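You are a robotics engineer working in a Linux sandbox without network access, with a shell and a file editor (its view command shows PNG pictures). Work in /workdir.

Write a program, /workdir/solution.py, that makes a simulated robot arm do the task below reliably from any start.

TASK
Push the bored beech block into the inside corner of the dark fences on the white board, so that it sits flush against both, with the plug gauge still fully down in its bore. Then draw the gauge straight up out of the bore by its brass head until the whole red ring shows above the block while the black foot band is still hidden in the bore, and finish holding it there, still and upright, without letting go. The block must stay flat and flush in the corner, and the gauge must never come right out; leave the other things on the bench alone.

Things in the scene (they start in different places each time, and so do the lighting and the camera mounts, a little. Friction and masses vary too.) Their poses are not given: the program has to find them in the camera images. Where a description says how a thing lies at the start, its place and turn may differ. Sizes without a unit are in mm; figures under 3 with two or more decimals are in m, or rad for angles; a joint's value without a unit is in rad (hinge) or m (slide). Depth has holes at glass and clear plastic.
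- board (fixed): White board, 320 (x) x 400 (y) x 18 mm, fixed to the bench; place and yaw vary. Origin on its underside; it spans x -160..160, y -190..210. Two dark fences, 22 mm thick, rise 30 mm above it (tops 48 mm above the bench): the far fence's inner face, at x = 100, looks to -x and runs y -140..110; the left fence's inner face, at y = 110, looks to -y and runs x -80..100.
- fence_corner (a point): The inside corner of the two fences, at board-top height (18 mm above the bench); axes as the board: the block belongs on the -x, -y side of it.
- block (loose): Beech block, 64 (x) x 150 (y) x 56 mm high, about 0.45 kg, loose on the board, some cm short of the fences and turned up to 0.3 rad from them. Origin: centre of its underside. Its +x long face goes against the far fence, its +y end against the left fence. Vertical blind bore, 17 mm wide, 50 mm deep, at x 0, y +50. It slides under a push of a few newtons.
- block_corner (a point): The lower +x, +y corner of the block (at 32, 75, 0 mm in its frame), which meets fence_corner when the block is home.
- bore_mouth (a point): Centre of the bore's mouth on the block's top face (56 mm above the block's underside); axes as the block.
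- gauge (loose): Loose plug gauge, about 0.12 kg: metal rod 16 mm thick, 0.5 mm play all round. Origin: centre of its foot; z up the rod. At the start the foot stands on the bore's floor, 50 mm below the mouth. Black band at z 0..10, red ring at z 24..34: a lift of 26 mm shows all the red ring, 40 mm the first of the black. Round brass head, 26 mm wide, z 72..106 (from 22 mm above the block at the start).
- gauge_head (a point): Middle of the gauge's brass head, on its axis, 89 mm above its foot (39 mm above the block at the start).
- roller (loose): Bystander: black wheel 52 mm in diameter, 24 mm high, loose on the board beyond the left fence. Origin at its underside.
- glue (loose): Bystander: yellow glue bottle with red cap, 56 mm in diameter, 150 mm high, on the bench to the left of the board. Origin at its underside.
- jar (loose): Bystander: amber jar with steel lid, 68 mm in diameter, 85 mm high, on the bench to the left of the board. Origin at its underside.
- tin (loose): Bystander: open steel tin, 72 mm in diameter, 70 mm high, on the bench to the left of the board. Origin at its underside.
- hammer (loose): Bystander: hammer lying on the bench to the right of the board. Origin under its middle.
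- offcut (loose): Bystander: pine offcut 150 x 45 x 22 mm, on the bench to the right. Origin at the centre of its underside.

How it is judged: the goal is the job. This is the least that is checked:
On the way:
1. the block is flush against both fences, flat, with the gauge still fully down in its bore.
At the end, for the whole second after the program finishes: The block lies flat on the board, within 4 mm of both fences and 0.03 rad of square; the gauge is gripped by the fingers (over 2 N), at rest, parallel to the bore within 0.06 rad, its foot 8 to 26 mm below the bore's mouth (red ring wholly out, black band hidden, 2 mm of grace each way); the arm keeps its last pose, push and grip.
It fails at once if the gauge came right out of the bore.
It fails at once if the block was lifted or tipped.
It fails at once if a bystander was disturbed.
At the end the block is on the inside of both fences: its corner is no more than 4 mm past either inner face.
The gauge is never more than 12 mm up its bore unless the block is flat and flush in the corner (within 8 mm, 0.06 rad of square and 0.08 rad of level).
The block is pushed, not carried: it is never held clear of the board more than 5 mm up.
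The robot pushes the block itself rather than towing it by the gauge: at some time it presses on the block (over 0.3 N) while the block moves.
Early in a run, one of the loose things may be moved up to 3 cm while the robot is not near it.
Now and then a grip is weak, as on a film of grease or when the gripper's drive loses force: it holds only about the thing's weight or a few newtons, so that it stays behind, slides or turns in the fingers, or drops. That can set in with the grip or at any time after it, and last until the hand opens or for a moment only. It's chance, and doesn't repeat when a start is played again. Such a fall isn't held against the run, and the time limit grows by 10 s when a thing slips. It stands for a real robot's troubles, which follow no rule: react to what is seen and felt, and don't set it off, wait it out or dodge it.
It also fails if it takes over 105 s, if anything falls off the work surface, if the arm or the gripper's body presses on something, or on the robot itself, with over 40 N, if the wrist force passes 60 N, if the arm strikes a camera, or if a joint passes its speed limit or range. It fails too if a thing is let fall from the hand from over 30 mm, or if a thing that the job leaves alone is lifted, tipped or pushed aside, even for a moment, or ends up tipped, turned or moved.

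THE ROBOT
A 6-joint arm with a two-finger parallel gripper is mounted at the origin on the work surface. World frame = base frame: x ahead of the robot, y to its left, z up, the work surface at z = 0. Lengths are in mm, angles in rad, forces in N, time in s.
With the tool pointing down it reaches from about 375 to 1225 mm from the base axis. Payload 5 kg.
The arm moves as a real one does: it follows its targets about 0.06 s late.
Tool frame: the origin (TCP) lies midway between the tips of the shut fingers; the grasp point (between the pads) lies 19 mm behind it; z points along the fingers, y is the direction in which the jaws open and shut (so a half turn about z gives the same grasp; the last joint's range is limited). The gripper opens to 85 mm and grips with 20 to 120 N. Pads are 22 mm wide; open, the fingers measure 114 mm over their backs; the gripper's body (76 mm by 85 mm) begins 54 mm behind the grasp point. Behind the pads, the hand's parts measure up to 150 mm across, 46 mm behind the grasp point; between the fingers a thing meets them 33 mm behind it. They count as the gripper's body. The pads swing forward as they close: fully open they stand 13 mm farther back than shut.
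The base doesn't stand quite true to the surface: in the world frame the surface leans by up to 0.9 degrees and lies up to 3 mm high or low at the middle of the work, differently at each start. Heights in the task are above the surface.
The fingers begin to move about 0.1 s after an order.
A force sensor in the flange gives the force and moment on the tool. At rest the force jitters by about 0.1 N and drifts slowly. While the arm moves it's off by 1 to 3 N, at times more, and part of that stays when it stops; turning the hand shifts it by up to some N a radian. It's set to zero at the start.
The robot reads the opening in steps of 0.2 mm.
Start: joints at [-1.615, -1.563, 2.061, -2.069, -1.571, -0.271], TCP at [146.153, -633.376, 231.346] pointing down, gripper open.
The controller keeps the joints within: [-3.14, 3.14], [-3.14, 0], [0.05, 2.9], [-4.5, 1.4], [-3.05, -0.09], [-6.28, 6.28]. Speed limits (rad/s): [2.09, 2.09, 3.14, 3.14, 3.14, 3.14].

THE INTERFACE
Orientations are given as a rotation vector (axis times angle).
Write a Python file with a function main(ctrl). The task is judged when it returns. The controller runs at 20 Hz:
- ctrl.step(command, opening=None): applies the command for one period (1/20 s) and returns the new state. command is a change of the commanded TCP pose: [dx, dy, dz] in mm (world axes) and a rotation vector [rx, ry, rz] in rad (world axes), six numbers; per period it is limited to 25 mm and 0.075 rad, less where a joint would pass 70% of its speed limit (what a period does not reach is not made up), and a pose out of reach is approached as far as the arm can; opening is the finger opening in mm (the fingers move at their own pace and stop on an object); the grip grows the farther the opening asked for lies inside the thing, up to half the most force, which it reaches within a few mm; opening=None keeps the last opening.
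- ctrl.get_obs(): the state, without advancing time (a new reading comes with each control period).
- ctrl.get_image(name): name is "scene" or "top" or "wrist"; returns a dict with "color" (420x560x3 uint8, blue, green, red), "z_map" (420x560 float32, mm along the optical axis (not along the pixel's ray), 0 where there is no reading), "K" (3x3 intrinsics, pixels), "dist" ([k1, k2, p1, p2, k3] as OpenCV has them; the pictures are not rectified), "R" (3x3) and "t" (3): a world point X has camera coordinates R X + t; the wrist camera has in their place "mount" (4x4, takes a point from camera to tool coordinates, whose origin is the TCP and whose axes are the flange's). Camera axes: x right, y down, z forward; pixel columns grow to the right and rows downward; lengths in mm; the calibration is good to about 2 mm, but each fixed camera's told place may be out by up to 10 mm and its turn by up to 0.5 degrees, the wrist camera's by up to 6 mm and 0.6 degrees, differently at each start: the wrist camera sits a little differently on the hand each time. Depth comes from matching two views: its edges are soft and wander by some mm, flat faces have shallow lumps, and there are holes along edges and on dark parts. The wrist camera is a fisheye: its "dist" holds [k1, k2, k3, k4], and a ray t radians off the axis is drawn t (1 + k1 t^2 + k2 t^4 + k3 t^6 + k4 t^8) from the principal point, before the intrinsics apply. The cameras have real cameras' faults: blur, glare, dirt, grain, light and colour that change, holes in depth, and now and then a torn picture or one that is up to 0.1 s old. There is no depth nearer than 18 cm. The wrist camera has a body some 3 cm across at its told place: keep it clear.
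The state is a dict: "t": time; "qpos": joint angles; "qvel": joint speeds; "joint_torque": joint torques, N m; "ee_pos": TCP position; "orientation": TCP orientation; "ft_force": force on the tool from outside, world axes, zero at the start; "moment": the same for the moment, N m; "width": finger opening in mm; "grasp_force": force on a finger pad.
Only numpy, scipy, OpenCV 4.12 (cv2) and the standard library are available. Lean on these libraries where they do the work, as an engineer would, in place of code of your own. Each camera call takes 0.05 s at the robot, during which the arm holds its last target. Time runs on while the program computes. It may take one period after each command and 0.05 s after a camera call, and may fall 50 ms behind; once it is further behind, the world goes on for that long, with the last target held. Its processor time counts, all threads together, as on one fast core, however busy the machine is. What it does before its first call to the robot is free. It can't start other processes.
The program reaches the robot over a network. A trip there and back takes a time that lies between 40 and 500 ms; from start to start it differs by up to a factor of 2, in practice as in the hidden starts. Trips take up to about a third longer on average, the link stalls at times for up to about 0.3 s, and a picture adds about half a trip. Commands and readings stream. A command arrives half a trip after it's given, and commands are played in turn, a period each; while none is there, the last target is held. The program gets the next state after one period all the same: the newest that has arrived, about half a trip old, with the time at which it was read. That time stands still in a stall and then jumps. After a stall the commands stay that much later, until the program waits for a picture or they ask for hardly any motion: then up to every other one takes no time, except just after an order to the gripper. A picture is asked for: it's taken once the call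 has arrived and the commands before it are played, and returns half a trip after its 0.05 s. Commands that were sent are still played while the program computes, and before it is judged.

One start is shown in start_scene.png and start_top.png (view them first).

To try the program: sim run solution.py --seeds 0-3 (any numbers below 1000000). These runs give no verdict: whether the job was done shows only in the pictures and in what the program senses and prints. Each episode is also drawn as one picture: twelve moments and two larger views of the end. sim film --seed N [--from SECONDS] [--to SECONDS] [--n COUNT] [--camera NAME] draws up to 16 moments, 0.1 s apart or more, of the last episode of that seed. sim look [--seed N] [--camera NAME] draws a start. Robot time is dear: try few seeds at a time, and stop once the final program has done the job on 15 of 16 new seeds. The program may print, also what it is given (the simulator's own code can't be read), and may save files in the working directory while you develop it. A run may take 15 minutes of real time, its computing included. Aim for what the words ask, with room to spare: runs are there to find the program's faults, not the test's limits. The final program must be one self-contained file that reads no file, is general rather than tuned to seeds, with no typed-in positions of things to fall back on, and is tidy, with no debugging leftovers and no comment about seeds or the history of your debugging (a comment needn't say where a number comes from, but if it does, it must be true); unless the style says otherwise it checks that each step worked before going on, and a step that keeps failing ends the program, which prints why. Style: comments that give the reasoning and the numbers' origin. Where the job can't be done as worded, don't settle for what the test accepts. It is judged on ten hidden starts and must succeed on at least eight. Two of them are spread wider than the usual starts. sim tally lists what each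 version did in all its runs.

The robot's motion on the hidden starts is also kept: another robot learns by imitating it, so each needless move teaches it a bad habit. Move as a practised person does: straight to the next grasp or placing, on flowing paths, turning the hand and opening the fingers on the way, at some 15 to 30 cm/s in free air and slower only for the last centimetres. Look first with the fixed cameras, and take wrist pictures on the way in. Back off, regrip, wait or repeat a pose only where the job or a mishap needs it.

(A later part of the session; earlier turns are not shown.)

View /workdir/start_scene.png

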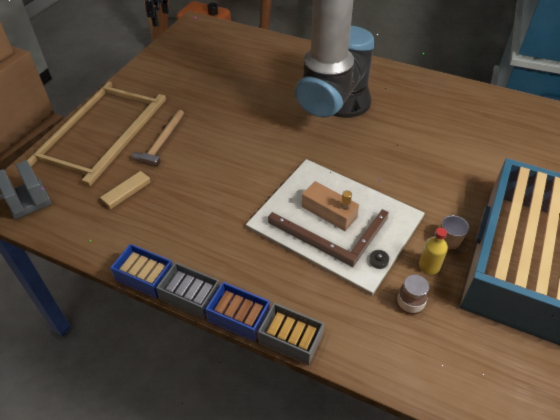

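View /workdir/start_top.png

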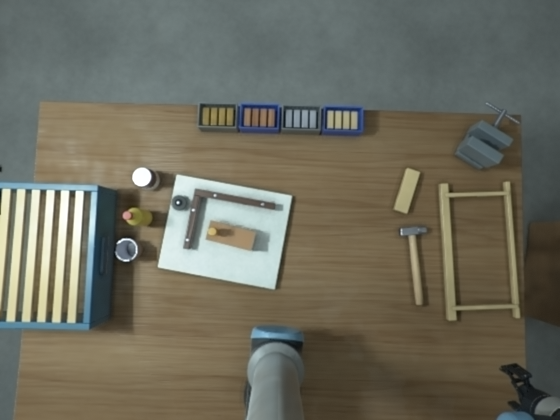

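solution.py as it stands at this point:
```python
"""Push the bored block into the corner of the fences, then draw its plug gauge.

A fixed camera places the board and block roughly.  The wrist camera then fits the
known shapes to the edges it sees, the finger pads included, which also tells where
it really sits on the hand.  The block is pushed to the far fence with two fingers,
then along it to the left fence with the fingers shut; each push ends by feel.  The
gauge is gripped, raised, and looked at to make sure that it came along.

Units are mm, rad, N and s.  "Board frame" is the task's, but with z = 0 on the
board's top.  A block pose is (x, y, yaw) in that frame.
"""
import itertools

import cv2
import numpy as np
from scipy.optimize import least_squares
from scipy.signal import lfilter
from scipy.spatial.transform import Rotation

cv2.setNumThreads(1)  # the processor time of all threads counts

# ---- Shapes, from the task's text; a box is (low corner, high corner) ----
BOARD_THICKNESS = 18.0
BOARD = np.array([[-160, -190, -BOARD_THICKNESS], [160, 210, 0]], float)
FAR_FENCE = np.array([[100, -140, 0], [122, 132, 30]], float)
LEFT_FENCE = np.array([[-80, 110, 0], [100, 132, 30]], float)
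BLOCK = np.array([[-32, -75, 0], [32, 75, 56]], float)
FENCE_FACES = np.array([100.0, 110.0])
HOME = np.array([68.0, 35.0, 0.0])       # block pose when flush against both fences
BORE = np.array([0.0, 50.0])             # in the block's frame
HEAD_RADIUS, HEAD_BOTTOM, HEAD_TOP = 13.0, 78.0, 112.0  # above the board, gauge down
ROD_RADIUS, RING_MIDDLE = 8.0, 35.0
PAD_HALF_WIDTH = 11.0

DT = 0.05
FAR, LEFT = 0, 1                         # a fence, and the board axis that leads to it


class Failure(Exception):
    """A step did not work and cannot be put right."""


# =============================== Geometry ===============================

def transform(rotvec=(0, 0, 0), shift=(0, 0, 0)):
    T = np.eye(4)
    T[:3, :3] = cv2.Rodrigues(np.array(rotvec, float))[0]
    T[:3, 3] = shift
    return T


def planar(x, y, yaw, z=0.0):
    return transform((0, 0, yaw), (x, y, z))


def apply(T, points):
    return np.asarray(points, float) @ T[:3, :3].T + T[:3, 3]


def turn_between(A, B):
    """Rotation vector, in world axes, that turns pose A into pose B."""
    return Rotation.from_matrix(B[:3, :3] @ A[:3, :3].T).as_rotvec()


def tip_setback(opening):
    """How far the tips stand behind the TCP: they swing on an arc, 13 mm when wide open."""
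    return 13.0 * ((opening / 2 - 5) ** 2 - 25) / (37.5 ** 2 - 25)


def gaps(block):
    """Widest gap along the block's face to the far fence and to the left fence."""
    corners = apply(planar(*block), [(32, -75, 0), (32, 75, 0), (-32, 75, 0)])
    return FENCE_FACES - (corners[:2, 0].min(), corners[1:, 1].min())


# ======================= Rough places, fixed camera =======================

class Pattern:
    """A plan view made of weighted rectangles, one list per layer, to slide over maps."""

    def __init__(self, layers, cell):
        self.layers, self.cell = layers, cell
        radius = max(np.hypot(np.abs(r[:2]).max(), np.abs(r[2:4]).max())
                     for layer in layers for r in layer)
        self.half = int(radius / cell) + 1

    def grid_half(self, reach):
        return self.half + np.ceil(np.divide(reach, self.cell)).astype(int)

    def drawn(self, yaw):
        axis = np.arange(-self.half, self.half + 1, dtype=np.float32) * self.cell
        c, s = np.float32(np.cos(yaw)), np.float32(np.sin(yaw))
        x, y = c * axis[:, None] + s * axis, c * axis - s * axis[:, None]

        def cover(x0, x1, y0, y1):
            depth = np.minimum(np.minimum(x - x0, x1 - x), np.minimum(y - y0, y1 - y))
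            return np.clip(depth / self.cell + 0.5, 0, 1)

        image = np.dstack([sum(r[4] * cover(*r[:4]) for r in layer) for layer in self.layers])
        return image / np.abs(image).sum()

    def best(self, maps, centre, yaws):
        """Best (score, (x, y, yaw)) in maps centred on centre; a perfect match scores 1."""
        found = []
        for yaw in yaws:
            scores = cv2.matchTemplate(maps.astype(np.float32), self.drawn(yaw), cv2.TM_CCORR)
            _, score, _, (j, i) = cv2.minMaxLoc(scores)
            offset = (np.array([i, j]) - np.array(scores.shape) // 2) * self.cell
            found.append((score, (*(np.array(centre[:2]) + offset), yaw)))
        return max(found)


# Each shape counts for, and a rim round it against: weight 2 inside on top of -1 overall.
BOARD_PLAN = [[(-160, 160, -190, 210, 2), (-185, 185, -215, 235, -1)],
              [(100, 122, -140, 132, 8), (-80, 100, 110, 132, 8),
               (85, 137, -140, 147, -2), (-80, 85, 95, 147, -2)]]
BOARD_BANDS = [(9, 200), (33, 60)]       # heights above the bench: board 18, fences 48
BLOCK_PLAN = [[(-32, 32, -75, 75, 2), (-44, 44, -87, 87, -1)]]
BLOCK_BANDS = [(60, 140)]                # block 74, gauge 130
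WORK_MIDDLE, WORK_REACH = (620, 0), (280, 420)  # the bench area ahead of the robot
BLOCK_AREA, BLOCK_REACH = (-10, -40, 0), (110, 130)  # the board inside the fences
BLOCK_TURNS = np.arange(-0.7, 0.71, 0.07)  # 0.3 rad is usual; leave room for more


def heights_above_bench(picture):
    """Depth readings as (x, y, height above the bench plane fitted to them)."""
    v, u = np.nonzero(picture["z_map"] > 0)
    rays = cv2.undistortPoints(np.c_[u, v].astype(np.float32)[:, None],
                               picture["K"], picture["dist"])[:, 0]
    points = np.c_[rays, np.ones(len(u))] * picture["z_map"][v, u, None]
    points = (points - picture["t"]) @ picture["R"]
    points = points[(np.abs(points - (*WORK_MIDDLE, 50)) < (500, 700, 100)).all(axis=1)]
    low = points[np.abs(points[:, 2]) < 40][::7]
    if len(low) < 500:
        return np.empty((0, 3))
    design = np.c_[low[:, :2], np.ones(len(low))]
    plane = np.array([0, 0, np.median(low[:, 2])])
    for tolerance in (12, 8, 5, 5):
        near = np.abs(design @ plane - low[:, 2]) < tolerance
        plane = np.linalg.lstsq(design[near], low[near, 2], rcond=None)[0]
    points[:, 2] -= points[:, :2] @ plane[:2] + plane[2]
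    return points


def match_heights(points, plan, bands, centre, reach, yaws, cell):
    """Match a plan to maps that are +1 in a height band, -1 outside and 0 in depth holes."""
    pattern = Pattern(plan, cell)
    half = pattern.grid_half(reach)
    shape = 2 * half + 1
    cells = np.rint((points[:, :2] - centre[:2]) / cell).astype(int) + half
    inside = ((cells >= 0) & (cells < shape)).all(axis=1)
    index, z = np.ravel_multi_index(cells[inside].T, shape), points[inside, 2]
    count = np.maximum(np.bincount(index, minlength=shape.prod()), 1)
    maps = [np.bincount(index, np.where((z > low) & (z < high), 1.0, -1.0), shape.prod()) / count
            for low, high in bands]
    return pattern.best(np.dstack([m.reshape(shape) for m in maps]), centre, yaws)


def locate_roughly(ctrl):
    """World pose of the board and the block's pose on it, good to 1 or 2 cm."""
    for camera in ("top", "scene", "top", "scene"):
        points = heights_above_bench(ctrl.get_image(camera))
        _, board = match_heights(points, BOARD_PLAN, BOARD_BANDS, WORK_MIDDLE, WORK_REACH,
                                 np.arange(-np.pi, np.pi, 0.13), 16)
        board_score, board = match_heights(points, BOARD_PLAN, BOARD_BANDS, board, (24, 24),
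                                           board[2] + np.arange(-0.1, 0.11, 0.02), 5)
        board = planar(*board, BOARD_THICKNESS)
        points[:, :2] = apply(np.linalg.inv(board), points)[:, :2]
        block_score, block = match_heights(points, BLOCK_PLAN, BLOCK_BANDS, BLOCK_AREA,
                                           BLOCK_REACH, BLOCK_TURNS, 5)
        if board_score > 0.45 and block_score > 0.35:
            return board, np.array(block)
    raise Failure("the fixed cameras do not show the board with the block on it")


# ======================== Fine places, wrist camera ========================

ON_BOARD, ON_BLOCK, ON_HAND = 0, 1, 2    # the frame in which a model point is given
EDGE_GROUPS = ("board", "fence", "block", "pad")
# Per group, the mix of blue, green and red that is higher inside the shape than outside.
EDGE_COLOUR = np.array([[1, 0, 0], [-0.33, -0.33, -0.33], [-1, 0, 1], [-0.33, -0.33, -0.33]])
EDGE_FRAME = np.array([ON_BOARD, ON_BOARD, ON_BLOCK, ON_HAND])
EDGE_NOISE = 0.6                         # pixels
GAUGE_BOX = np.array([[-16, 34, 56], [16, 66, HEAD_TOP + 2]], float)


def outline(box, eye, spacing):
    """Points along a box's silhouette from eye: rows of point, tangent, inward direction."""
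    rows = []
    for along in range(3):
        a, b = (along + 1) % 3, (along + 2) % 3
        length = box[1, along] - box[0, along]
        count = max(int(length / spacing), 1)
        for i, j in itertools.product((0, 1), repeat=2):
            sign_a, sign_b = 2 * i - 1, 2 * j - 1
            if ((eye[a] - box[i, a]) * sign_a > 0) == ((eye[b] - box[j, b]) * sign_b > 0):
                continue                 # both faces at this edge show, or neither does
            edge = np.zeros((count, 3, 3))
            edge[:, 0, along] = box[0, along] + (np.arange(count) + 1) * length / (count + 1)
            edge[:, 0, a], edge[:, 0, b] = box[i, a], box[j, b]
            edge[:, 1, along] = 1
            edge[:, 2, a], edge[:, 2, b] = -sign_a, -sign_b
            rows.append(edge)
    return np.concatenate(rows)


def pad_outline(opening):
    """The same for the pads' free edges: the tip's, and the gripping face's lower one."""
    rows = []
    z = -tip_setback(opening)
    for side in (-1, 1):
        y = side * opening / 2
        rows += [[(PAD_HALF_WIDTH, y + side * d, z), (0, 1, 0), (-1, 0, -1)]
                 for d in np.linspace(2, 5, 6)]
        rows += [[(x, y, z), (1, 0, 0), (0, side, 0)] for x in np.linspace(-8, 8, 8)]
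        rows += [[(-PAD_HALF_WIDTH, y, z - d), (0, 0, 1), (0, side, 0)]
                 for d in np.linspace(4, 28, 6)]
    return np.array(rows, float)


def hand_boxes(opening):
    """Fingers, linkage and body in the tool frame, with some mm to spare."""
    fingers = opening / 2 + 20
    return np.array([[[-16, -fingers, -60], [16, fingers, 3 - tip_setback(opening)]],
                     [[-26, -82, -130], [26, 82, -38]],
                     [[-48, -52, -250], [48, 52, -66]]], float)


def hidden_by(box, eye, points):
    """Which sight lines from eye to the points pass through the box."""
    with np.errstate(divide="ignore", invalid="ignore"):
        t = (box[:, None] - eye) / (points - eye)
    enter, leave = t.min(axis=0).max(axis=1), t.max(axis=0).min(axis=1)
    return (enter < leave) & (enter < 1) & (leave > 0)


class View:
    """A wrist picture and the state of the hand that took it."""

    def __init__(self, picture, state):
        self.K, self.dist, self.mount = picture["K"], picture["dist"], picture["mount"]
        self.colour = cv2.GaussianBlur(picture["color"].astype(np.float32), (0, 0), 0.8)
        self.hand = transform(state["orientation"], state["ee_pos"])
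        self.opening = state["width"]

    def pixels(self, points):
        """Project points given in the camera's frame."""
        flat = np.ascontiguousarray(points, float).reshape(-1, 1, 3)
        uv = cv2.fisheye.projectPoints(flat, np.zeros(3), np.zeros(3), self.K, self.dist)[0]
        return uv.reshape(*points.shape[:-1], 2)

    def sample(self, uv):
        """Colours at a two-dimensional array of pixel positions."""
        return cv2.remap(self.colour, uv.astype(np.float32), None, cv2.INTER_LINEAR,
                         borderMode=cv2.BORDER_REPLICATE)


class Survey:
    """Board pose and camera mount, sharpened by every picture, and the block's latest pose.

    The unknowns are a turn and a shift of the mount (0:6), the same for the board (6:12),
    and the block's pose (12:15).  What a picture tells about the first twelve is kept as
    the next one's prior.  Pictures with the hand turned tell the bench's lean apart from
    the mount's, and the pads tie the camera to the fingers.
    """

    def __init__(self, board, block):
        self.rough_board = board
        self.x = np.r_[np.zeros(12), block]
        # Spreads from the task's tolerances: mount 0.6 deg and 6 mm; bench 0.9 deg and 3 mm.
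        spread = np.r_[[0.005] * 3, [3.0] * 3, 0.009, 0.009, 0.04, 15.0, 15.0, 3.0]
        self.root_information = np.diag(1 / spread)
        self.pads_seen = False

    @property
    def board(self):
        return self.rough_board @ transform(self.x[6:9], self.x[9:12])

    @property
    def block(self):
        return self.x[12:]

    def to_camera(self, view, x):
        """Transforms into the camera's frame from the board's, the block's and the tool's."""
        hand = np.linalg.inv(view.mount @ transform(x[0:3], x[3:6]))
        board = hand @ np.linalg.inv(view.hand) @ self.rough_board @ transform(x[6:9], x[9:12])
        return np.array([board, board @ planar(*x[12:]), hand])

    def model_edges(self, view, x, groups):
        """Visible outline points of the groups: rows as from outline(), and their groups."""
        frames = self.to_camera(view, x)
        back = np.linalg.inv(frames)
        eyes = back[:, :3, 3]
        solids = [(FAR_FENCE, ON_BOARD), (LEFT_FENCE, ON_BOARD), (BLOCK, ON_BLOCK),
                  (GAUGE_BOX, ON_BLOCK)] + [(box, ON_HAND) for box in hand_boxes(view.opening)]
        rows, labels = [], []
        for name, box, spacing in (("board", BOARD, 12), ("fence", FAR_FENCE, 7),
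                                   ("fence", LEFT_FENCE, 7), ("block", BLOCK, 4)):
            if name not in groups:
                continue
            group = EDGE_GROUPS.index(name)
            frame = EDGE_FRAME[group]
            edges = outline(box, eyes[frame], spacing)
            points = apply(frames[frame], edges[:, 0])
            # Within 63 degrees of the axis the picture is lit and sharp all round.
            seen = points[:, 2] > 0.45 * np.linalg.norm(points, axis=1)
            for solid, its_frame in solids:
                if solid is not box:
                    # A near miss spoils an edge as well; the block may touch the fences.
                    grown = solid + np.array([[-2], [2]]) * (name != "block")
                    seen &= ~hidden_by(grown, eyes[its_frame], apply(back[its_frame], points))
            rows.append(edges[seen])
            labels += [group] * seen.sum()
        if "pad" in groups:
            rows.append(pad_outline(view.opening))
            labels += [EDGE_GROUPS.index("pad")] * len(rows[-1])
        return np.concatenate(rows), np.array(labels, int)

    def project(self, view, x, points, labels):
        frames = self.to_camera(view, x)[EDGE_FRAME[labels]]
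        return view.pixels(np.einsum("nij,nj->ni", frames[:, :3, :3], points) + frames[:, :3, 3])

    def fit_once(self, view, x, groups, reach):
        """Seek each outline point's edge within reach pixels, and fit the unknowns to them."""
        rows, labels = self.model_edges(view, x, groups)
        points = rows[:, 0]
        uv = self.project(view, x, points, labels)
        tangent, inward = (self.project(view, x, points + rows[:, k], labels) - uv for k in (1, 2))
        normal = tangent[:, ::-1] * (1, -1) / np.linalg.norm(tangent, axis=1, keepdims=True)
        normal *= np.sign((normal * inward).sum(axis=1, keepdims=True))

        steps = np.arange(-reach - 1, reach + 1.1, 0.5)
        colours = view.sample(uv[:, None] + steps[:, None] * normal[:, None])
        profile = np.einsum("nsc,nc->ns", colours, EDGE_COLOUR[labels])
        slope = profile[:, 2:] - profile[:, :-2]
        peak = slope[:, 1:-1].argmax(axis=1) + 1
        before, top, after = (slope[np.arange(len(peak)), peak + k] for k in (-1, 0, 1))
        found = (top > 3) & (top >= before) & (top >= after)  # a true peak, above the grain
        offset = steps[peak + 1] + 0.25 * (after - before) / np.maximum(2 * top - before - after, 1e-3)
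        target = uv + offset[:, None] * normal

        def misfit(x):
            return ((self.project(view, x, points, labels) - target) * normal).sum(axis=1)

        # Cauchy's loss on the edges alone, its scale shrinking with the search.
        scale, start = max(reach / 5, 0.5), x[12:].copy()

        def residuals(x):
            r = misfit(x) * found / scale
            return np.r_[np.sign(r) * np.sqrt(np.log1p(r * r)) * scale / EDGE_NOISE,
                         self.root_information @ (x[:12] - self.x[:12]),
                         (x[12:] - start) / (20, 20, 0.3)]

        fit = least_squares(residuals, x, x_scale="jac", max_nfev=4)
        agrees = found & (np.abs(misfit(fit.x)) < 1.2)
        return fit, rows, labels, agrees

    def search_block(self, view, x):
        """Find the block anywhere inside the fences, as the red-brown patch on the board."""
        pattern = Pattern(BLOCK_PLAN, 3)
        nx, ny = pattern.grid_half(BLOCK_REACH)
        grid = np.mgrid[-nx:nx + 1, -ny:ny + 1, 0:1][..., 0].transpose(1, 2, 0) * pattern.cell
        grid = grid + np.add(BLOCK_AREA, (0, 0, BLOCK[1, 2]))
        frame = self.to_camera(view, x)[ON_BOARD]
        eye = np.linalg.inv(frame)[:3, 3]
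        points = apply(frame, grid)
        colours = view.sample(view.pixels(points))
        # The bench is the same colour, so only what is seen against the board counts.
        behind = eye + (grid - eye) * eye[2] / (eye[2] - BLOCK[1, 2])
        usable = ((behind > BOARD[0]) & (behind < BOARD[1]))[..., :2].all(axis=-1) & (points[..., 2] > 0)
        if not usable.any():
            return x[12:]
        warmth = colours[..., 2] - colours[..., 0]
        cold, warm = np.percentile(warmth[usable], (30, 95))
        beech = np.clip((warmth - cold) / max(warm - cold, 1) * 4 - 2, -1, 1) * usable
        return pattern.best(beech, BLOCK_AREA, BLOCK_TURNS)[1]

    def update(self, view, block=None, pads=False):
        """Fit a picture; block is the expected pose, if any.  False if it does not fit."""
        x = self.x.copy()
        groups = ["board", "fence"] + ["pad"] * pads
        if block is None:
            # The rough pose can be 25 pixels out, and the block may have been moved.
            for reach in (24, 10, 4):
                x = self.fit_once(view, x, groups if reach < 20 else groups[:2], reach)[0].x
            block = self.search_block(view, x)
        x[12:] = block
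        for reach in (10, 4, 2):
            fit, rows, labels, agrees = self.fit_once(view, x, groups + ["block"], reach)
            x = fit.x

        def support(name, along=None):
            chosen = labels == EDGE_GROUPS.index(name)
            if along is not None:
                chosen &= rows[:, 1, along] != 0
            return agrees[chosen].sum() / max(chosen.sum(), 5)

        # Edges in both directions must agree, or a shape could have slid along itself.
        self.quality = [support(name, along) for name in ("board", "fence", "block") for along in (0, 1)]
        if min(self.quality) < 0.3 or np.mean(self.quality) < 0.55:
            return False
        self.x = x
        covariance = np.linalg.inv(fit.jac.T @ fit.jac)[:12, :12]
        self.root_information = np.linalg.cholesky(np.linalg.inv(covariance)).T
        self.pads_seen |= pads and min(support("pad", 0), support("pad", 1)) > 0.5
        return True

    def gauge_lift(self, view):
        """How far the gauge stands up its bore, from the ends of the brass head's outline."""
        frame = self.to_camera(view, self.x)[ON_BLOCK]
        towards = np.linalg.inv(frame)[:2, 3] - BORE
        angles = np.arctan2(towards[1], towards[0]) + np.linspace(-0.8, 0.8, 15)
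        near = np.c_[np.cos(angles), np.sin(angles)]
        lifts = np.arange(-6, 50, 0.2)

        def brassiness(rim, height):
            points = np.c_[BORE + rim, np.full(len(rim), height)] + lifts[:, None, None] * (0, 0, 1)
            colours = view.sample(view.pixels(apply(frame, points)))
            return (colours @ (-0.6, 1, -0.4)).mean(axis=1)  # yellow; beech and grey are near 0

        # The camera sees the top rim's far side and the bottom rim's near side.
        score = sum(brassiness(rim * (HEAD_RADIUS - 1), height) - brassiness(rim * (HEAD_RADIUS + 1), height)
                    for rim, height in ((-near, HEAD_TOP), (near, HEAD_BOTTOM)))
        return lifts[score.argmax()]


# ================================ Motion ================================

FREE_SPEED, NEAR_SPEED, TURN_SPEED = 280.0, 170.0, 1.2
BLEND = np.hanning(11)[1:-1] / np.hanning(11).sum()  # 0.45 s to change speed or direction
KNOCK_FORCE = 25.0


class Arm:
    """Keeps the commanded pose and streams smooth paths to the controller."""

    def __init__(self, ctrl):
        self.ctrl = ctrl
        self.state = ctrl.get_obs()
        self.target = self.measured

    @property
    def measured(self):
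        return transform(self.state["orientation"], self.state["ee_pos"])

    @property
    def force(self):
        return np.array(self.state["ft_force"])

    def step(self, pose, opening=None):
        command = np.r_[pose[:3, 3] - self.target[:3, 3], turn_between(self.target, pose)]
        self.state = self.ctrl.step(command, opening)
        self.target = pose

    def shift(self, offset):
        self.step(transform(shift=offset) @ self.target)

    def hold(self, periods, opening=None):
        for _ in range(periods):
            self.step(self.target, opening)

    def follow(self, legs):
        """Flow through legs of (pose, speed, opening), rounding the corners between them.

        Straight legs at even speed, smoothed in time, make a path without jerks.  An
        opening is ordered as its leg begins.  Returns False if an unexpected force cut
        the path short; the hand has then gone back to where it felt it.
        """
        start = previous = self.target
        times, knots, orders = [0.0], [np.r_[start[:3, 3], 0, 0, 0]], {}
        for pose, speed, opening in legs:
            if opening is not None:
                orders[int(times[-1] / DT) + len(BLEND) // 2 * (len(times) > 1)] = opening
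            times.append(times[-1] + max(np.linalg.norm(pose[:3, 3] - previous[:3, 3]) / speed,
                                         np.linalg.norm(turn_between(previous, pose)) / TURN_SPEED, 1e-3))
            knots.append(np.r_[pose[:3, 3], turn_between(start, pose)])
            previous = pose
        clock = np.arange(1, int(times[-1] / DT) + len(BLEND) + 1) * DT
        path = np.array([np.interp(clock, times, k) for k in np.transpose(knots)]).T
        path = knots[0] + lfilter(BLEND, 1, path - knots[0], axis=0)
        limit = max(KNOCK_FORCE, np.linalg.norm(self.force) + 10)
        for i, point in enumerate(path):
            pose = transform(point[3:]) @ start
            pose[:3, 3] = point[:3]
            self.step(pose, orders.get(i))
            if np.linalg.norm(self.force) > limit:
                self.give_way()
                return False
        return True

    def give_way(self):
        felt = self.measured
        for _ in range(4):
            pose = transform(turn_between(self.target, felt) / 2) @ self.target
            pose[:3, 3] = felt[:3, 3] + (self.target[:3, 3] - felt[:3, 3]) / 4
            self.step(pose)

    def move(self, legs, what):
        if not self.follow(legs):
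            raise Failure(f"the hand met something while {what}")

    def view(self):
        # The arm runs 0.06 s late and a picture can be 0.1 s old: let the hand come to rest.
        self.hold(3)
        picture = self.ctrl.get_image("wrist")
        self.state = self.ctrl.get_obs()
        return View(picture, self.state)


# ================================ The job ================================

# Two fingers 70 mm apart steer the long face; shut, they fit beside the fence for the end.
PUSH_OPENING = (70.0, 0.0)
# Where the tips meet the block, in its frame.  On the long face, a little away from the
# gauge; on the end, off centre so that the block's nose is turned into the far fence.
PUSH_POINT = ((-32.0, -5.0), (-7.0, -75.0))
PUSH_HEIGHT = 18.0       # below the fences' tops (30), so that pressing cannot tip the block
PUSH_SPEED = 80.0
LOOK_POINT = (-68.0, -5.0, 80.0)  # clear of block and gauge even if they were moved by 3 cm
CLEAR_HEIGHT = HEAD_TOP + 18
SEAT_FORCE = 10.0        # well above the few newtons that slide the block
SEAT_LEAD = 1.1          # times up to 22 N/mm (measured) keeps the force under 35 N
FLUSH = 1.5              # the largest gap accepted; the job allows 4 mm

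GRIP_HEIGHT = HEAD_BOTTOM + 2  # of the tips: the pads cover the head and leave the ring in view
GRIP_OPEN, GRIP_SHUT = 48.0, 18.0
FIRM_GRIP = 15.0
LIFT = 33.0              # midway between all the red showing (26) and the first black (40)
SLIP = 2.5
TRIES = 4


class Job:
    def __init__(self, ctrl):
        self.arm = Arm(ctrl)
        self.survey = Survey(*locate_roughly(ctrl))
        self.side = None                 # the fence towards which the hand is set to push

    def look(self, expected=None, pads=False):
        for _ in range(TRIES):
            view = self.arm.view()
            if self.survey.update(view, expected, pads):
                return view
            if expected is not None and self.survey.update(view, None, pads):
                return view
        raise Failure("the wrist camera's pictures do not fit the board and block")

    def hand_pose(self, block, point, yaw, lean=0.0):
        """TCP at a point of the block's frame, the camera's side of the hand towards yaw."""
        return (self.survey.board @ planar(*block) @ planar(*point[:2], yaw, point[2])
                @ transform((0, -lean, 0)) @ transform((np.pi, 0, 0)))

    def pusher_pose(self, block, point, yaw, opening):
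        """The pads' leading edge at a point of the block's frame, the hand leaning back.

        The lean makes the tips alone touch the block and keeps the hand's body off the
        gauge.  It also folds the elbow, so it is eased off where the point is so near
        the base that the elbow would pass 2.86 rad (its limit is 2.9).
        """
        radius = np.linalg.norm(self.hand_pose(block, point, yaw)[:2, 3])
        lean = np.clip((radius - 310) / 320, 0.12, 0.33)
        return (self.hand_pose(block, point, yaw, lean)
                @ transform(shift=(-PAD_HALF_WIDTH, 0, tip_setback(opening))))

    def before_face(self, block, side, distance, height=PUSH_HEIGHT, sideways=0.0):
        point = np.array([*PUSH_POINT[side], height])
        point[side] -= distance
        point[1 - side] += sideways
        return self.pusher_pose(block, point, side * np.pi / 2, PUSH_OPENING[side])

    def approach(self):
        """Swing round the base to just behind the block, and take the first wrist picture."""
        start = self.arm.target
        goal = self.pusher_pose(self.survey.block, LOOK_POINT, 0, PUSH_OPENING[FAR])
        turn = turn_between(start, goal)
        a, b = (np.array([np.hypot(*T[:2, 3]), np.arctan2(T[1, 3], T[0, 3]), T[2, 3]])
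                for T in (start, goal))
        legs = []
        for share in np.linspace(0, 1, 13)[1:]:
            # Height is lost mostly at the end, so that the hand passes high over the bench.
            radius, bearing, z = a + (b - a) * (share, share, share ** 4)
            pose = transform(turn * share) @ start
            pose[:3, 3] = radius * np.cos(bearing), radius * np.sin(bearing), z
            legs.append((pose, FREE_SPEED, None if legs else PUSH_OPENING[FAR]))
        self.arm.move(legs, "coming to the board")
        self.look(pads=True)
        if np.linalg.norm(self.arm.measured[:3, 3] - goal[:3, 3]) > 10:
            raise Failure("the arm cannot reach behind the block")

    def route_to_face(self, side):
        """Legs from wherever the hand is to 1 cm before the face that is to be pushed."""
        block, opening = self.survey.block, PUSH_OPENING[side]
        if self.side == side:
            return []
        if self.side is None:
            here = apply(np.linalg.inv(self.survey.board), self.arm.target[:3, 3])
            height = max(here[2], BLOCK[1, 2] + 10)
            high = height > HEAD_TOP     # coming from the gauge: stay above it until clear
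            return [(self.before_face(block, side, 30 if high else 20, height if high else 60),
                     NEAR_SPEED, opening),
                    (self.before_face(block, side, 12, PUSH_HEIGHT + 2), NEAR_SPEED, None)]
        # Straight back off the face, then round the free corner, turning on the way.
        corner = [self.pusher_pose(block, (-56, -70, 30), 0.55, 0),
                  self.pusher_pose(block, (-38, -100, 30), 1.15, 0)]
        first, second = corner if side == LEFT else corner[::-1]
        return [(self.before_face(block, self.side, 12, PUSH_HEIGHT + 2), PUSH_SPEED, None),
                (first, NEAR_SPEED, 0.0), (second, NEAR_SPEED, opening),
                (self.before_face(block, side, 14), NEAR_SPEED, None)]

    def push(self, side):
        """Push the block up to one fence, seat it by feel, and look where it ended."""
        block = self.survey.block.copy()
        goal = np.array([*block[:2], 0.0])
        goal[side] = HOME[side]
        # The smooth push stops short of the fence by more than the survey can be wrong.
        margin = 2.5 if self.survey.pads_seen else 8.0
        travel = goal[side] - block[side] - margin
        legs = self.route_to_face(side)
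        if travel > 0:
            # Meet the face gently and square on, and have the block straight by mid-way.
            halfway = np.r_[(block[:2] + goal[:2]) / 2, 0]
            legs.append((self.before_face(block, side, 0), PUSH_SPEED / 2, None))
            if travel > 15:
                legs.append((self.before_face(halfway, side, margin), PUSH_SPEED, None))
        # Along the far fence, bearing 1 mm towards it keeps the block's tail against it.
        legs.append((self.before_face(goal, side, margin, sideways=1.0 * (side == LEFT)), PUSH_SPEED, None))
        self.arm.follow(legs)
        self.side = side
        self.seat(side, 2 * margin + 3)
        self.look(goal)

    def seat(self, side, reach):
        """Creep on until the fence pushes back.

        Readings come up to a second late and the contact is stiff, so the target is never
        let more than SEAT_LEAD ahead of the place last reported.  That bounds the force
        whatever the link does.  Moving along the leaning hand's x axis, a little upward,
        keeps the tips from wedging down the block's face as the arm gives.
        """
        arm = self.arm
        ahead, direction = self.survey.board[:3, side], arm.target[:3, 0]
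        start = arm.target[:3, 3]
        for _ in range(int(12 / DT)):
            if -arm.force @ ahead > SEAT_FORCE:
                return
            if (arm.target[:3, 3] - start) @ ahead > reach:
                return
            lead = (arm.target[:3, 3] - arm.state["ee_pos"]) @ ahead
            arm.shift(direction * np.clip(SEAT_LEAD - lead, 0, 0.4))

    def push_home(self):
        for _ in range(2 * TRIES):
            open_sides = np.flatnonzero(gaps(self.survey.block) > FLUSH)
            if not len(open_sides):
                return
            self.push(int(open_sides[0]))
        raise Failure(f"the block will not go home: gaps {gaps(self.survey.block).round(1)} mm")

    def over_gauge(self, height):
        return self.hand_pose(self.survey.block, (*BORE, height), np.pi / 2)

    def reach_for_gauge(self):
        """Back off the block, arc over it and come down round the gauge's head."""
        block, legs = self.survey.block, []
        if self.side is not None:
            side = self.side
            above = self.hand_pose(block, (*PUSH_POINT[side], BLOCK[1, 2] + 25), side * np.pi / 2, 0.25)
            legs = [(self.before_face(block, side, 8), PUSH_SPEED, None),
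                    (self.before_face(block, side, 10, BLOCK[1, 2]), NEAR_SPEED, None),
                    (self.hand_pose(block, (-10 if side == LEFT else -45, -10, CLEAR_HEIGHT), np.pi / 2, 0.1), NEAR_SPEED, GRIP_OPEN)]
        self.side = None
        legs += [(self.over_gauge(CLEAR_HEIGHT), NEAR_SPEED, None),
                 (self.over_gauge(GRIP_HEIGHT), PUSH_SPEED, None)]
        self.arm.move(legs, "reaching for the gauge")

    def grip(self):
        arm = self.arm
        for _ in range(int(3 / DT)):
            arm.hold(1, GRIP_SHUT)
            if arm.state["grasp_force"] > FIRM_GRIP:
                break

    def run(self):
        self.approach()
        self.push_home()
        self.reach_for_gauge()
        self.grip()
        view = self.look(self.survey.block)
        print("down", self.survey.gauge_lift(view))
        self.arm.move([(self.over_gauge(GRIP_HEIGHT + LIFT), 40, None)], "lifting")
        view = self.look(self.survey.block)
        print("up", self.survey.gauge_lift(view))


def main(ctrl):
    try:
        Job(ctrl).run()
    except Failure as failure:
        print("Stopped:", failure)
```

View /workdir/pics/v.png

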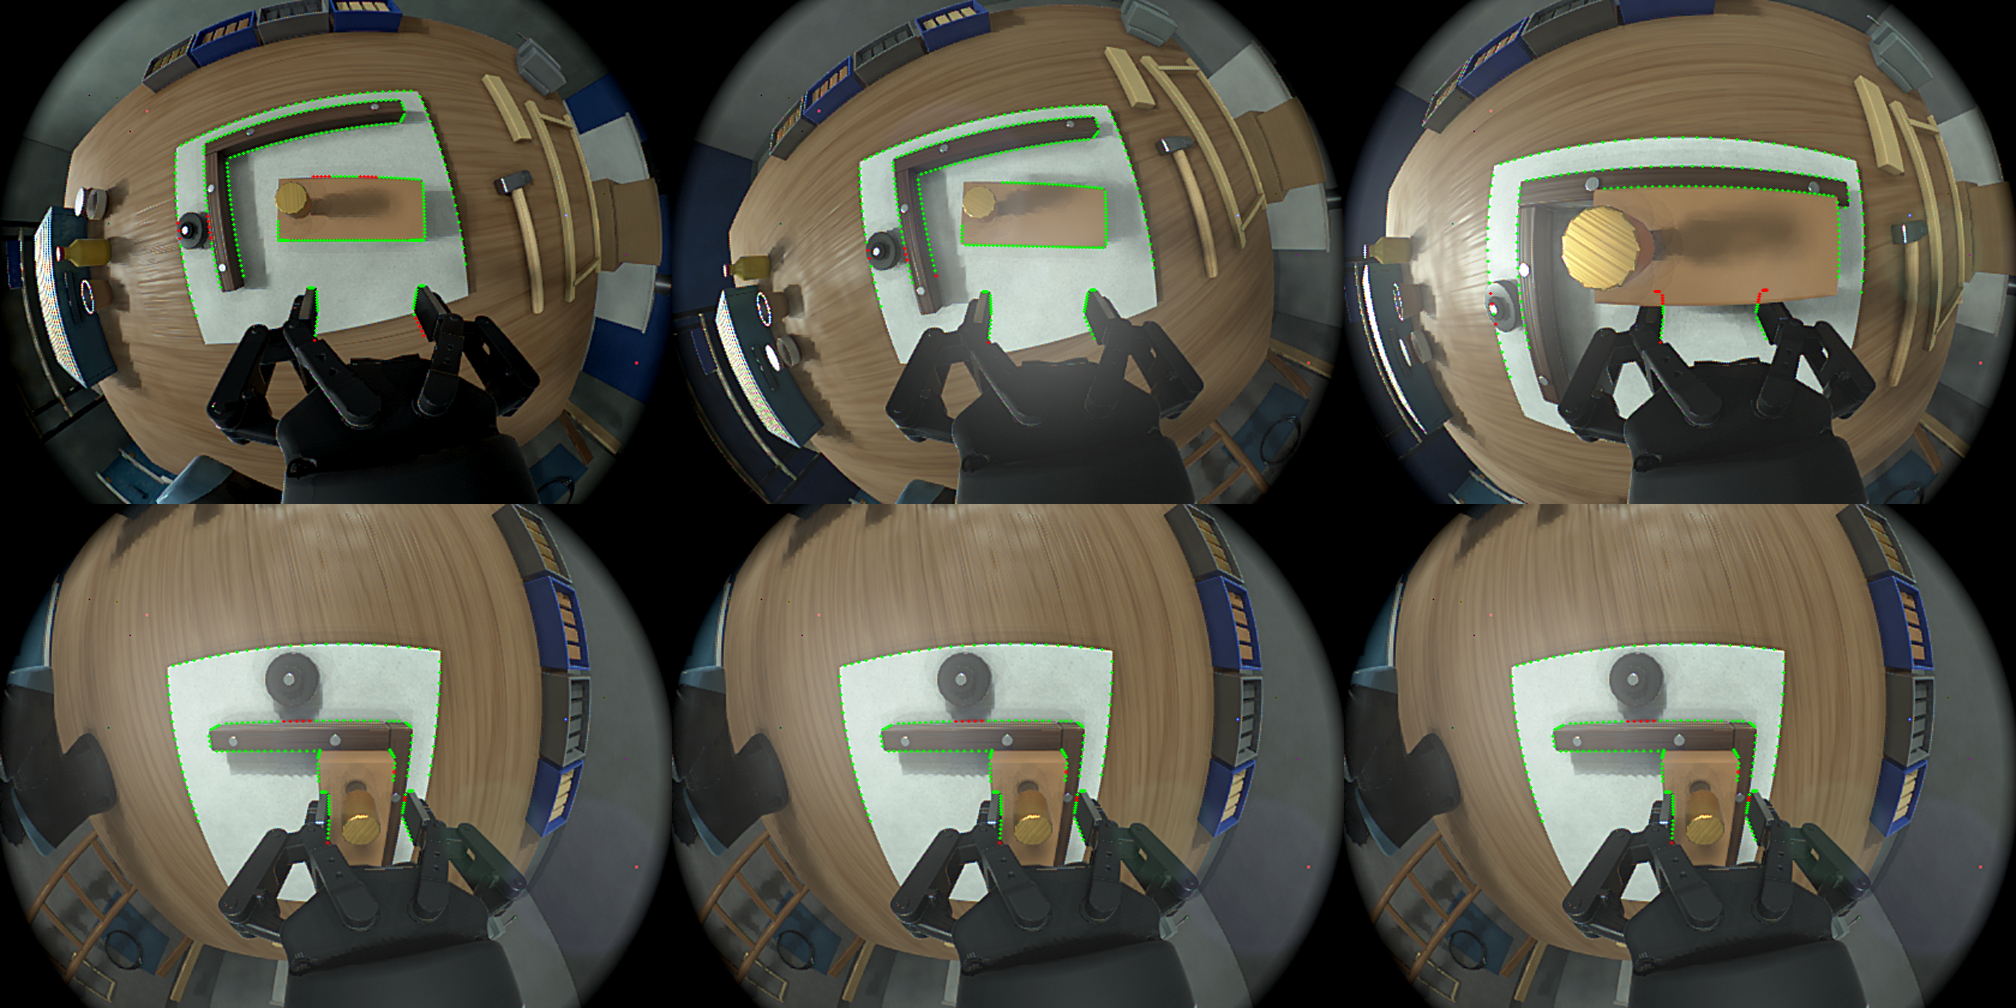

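```bash
cd /workdir; cat > dev/batch.py <<'E'
import sys;sys.path.insert(0,'.')
import solution as so
from solution import *
import pickle,glob,time
np.set_printoptions(precision=2,suppress=True,linewidth=200)
def measure(S,view,x,groups,gamma):
    rows,labels=S.model_edges(view,x,groups); points=rows[:,0]
    uv=S.project(view,x,points,labels)
    tangent,inward=(S.project(view,x,points+rows[:,k],labels)-uv for k in(1,2))
    normal=tangent[:,::-1]*(1,-1)/np.linalg.norm(tangent,axis=1,keepdims=True); normal*=np.sign((normal*inward).sum(1,keepdims=True))
    steps=np.arange(-4,4.1,.5); col=view.sample(uv[:,None]+steps[:,None]*normal[:,None])
    profile=np.einsum("nsc,nc->ns",col,EDGE_COLOUR[labels]); slope=profile[:,2:]-profile[:,:-2]
    peak=slope[:,1:-1].argmax(1)+1; b,t,a=(slope[np.arange(len(peak)),peak+k] for k in(-1,0,1))
    f=(t>3)&(t>=b)&(t>=a); off=steps[peak+1]+.25*(a-b)/np.maximum(2*t-b-a,1e-3)
    return rows[f],labels[f],(uv+off[:,None]*normal)[f],normal[f]
D=pickle.load(open(sorted(glob.glob('data/e_*.pkl'))[1],'rb'))
class C:
    def get_image(s,n): return [p[2] for p in D['pics'] if p[1]==n][0]
for gamma in (1,2.2):
  S=Survey(*locate_roughly(C())); M=[]
  for tag,n,im,o,o0,p,r in D['pics']:
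    if n!='wrist': continue
    v=View(im,o); ok=S.update(v,{'hover':None,'end1':None,'end2':HOME}.get(tag,S.block),tag in('hover',))
    v.colour=cv2.GaussianBlur(((im['color']/255.)**gamma*255).astype(np.float32),(0,0),.8)
    g=['board','fence','block']+['pad']*(tag in('hover','pre1','over','around'))
    M.append((tag,v,v.K.copy(),S.block.copy(),*measure(S,v,S.x,g,gamma)))
  bi={'hover':0,'pre1':0,'end1':1,'pre2':1,'end2':2,'over':2,'around':2}
  x0=np.r_[S.x[:12],M[0][3],M[2][3],M[4][3]]
  for name,free in(('none',[]),('bias',[4,5,6,7]),('bias+pad',[4,5,6,7,8,9]),('K+bias+pad',[0,1,2,3,4,5,6,7,8,9])):
    def res(z,raw=False):
        e=np.zeros(10);e[free]=z[21:];out=[]
        for tag,v,K,_,rows,l,t,n in M:
            v.K=K.copy();v.K[0,0]*=1+e[0]/100;v.K[1,1]*=1+e[1]/100;v.K[:2,2]+=e[2:4]
            P=rows[:,0].copy();P[l==3,2]+=e[8];P[l==3,1]+=e[9]*np.sign(P[l==3,1])
            r=((S.project(v,np.r_[z[:12],z[12+3*bi[tag]:15+3*bi[tag]]],P,l)-t)*n).sum(1)+e[4+l]; out.append(r)
        return out if raw else np.concatenate(out)
    f=least_squares(res,np.r_[x0,np.zeros(len(free))],loss='cauchy',f_scale=.3,x_scale='jac'); z=f.x
    print(gamma,name,'cost',round(f.cost,1),'med',np.median(abs(res(z))).round(3),z[21:]); print('   ',z[:3]*1e3,z[3:6],z[6:9]*1e3,z[9:12],gaps(z[15:18]),gaps(z[18:21]))
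    B=S.rough_board@transform(z[6:9],z[9:12]); Bi=np.linalg.inv(B)
    for i in(209,425):
        o=D['log'][i][2]; print('    touch',apply(Bi@transform(o['orientation'],o['ee_pos']),(11,0,-tip_setback(o['width']))),end='')
    print()
  ims=[]
  for (tag,v,K,_,rows,l,t,n),r in zip(M,res(z,True)):
    c=np.uint8((v.colour/255).clip(0,1)**(1/gamma)*255)
    for a,b,d in zip(t,n,r): cv2.line(c,tuple(np.int32(a*16)),tuple(np.int32((a-b*d*20)*16)),(0,0,255),1,cv2.LINE_AA,4)
    ims.append(c)
  cv2.imwrite('pics/v.png',np.vstack([np.hstack(ims[:3]),np.hstack(ims[4:7])]))
E
python3 dev/batch.py
```

View /workdir/pics/v.png

```text
1 none cost 72.1 med 0.25 []
    [ 0.36 -4.88  0.25] [-0.96 -4.4  -2.83] [ 8.86 -2.46  2.66] [-9.72 -3.77 -3.66] [-0.81 63.47] [-0.26  1.2 ]
    touch [ 36.75 -22.48  23.05]    touch [ 67.9  -38.53  19.5 ]
1 bias cost 62.3 med 0.239 [ 0.19  0.53 -0.01 -0.15]
    [ 0.64 -5.89 -0.6 ] [-0.79 -4.26 -2.16] [10.47 -0.27  3.82] [-9.5  -3.88 -3.66] [-0.37 63.36] [-0.07  1.19]
    touch [ 36.45 -22.37  23.17]    touch [ 67.6  -38.46  19.7 ]
1 bias+pad cost 53.9 med 0.214 [ 0.2   0.54  0.01  2.28  0.67 -2.2 ]
    [ 0.98 -6.36 -1.48] [-0.65 -4.15 -2.01] [10.84 -0.26  4.52] [-9.52 -3.93 -3.75] [-0.32 63.4 ] [-0.16  1.14]
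    touch [ 36.46 -22.34  23.27]    touch [ 67.59 -38.44  19.82]
1 K+bias+pad cost 53.0 med 0.211 [ 0.03  0.13 -0.89 -1.1   0.23  0.51 -0.01  2.34  1.66 -2.28]
    [  7.4  -10.99  -1.91] [-0.69 -4.31 -1.07] [11.24 -0.43  4.72] [-9.47 -4.15 -4.8 ] [-0.34 62.98] [-0.19  1.06]
    touch [ 36.41 -22.1   24.32]    touch [ 67.54 -38.22  20.86]
2.2 none cost 66.0 med 0.222 []
    [ 0.51 -4.67 -0.53] [-1.02 -4.39 -3.2 ] [ 8.69 -0.97  3.54] [-9.52 -3.7  -3.45] [-0.37 63.55] [-0.12  1.08]
    touch [ 36.49 -22.58  22.89]    touch [ 67.64 -38.65  19.38]
2.2 bias cost 59.1 med 0.226 [ 0.33  0.42  0.09 -0.21]
    [ 0.47 -5.41 -0.63] [-0.84 -4.42 -2.06] [10.26  0.35  3.88] [-9.37 -3.85 -3.79] [-0.13 63.3 ] [0.04 0.86]
    touch [ 36.31 -22.41  23.32]    touch [ 67.46 -38.49  19.87]
2.2 bias+pad cost 50.9 med 0.206 [ 0.33  0.43  0.1   2.17  0.82 -2.15]
    [ 0.74 -5.84 -1.46] [-0.72 -4.32 -1.93] [10.69  0.35  4.56] [-9.4  -3.92 -3.89] [-0.09 63.31] [-0.05  0.81]
    touch [ 36.32 -22.35  23.42]    touch [ 67.46 -38.46  19.98]
2.2 K+bias+pad cost 49.3 med 0.195 [-0.1   0.18 -0.89 -0.79  0.35  0.41  0.08  2.29  2.36 -2.29]
    [  6.56 -10.32  -1.97] [-0.79 -4.38 -0.27] [10.83  0.34  4.66] [-9.37 -4.17 -5.36] [-0.1  62.83] [-0.06  0.69]
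    touch [ 36.29 -22.09  24.9 ]    touch [ 67.43 -38.2   21.46]
```

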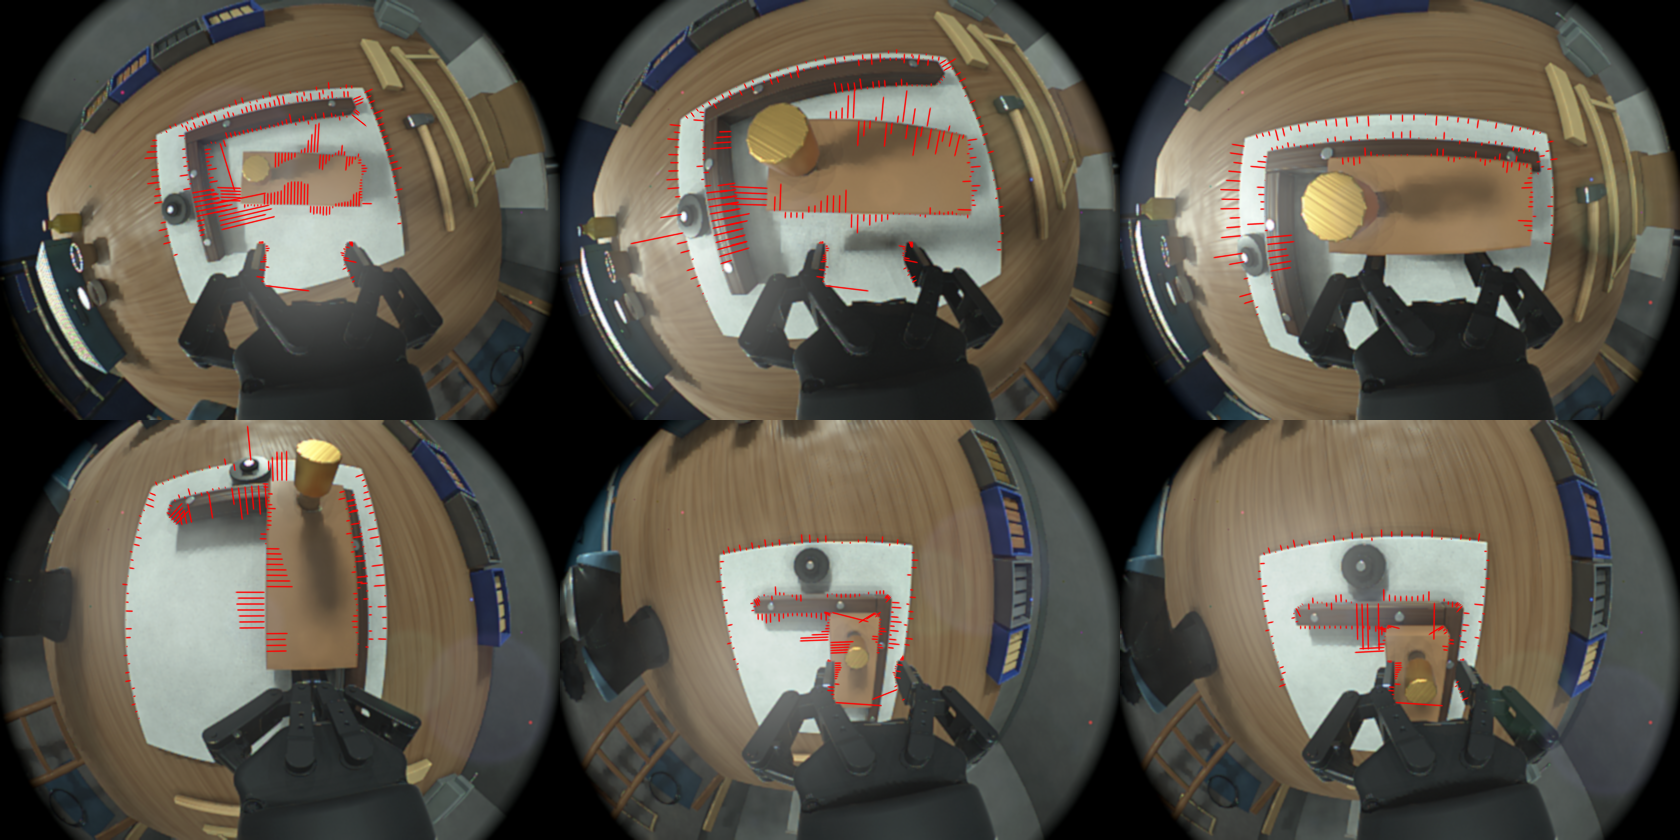

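```bash
cd /workdir; python3 - <<'E'
s=open('solution.py').read()
s=s.replace('''        self.colour = cv2.GaussianBlur(picture["color"].astype(np.float32), (0, 0), 0.8)
''','''        # A blurred edge is centred in linear light, not in the picture's gamma-coded values.
        self.colour = cv2.GaussianBlur(cv2.LUT(picture["color"], LINEAR_LIGHT), (0, 0), 0.8)
''')
s=s.replace('''GAUGE_BOX =''','''LINEAR_LIGHT = (255 * np.linspace(0, 1, 256) ** 2.2).astype(np.float32)
GAUGE_BOX =''')
s=s.replace("(top > 3)","(top > 1.5)")
s=s.replace('''            return agrees[chosen].sum() / max(chosen.sum(), 5)''','''            return agrees[chosen].mean() if chosen.sum() >= 4 else np.nan''')
s=s.replace("if min(self.quality) < 0.3 or np.mean(self.quality) < 0.55:","if np.nanmin(self.quality) < 0.3 or np.nanmean(self.quality) < 0.55:")
open('solution.py','w').write(s)
E
cat > dev/rec_tail.py <<'E'

import pickle as _pk, time as _tm
_main=main
class _Rec:
    def __init__(s,c): s.c=c; s.ev=[]; s.job=None
    def step(s,cmd,opening=None):
        o=s.c.step(cmd,opening); s.ev.append(('step',np.array(cmd),opening,o)); return o
    def get_obs(s):
        o=s.c.get_obs(); s.ev.append(('obs',o)); return o
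    def get_image(s,n):
        im=s.c.get_image(n); s.ev.append(('img',n,im)); return im
def main(ctrl):
    r=_Rec(ctrl); np.set_printoptions(precision=2,suppress=True,linewidth=200)
    up=Survey.update
    def update(self,view,block=None,pads=False,*a,**k):
        ok=up(self,view,block,pads,*a,**k)
        r.ev.append(('fit',None if block is None else np.array(block),pads,ok,self.x.copy(),self.board))
        print('t=%.1f'%ctrl.get_obs()['t'],'fit',ok,'gaps',gaps(self.block),'yaw %.3f'%self.block[2],'mount',self.x[3:6],'tilt',self.x[6:8]*1e3); return ok
    Survey.update=update
    for name in [n for n in vars(Job) if n in('approach','push','seat','reach_for_gauge','grip','draw','release','centre_grip','lower')]:
        def wrap(f,name=name):
            def g(self,*a,**k):
                r.ev.append(('begin',name,a)); out=f(self,*a,**k); r.ev.append(('end',name,out)); return out
            return g
        setattr(Job,name,wrap(getattr(Job,name)))
    try: _main(r)
    finally:
        f='/workdir/data/r_%d.pkl'%int(_tm.time()*1000); _pk.dump(r.ev,open(f,'wb')); print(f)
E
sed 's/margin = 2.5 if/margin = 6.0 if/' solution.py | cat - dev/rec_tail.py > dev/rec.py; sim run dev/rec.py --seeds 3-6
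```

```text
seed 3: ran (20.25 s, 0.19 s of it while the program computed)
  peaks (forces smoothed over 0.04 s; joint_speed as a share of its limit): {'wrist_N': 12.63, 'joint_speed': 0.52}
  printed:
    t=3.6 fit True gaps [100.32  84.74] yaw -0.187 mount [-1.2  -2.48  1.  ] tilt [  4.74 -12.4 ]
    t=8.1 fit True gaps [-0.47 77.75] yaw -0.002 mount [-1.37 -2.03  0.96] tilt [  4.64 -13.98]
    t=13.8 fit True gaps [-0.02 -1.71] yaw 0.001 mount [-1.51 -1.16  2.8 ] tilt [  0.37 -15.2 ]
    t=17.2 fit True gaps [-0.04  0.75] yaw 0.011 mount [-1.37 -1.23  2.49] tilt [  0.97 -15.22]
    down 33.400000000000034
    t=18.9 fit True gaps [2.4 0.4] yaw -0.019 mount [-1.29 -1.22  2.42] tilt [  1.13 -15.36]
    up 36.20000000000004
    /workdir/data/r_1799224465958.pkl
seed 4: ran (29.95 s, 0.17 s of it while the program computed)
  peaks (forces smoothed over 0.04 s; joint_speed as a share of its limit): {'wrist_N': 15.48, 'joint_speed': 0.52}
  printed:
    t=3.7 fit True gaps [78.43 86.85] yaw -0.175 mount [-0.9   0.96 -4.21] tilt [-4.26 10.36]
    t=17.9 fit True gaps [-0.24 79.86] yaw -0.001 mount [-1.24  0.9  -4.17] tilt [-5.68 10.56]
    t=23.7 fit True gaps [ 0.32 -1.47] yaw 0.001 mount [-1.12  1.67 -2.45] tilt [-8.86  6.77]
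    t=26.9 fit True gaps [-0.2  1.1] yaw 0.012 mount [-0.75  1.46 -3.75] tilt [-6.7   7.51]
    down 32.400000000000034
    t=28.6 fit True gaps [-0.09  3.66] yaw 0.027 mount [-0.62  1.44 -3.85] tilt [-6.59  7.63]
    up 10.200000000000014
    /workdir/data/r_1799224448954.pkl
seed 5: ran (23.58 s, 0.24 s of it while the program computed)
  peaks (forces smoothed over 0.04 s; joint_speed as a share of its limit): {'wrist_N': 9.31, 'joint_speed': 0.55}
  printed:
    t=4.8 fit True gaps [108.29  92.24] yaw -0.274 mount [-2.53  2.58 -2.63] tilt [8.41 1.24]
    t=9.8 fit True gaps [-0.72 82.05] yaw -0.001 mount [-2.51  2.16 -2.53] tilt [11.23  3.24]
    t=13.4 fit True gaps [0.15 4.26] yaw -0.001 mount [-2.68  2.91 -1.15] tilt [ 6.69 -0.13]
    t=14.4 fit True gaps [0.24 6.27] yaw -0.003 mount [-2.49  3.17 -0.69] tilt [ 6.39 -1.67]
    t=15.4 fit True gaps [0.16 6.37] yaw -0.005 mount [-2.42  3.27 -0.51] tilt [ 6.24 -2.35]
    t=16.8 fit True gaps [0.19 5.92] yaw -0.007 mount [-2.38  3.32 -0.42] tilt [ 6.1  -2.69]
    t=18.2 fit True gaps [0.17 4.47] yaw -0.006 mount [-2.39  3.35 -0.38] tilt [ 5.97 -2.9 ]
    t=19.9 fit True gaps [0.17 3.71] yaw -0.006 mount [-2.39  3.37 -0.38] tilt [ 5.91 -3.04]
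    t=22.1 fit True gaps [0.34 0.83] yaw -0.008 mount [-2.41  3.38 -0.37] tilt [ 5.83 -3.08]
    Stopped: the block will not go home: gaps [0.3 0.8] mm
    /workdir/data/r_1799224443718.pkl
seed 6: ran (20.91 s, 0.23 s of it while the program computed)
  peaks (forces smoothed over 0.04 s; joint_speed as a share of its limit): {'wrist_N': 10.41, 'joint_speed': 0.55}
  printed:
    t=4.2 fit True gaps [56.36 69.42] yaw -0.095 mount [-2.56 -2.81  2.54] tilt [ 1.75 12.48]
    t=8.1 fit True gaps [ 0.05 66.07] yaw -0.002 mount [-2.75 -3.77  2.85] tilt [ 2.87 17.12]
    t=14.2 fit True gaps [ 1.11 -1.85] yaw 0.004 mount [-3.13 -2.85  4.39] tilt [-3.81 11.94]
    t=17.8 fit True gaps [0.31 1.1 ] yaw 0.003 mount [-2.88 -2.92  4.18] tilt [-3.13 12.24]
    down 31.800000000000033
    t=19.4 fit True gaps [1.13 1.43] yaw -0.004 mount [-2.79 -2.9   4.12] tilt [-2.98 12.2 ]
    up 7.200000000000012
    /workdir/data/r_1799224442380.pkl
seed 3 drawn, picture: /workdir/pics/film_8_3.png
seed 4 drawn, picture: /workdir/pics/film_8_4.png
seed 5 drawn, picture: /workdir/pics/film_8_5.png
seed 6 drawn, picture: /workdir/pics/film_8_6.png
4 run
```

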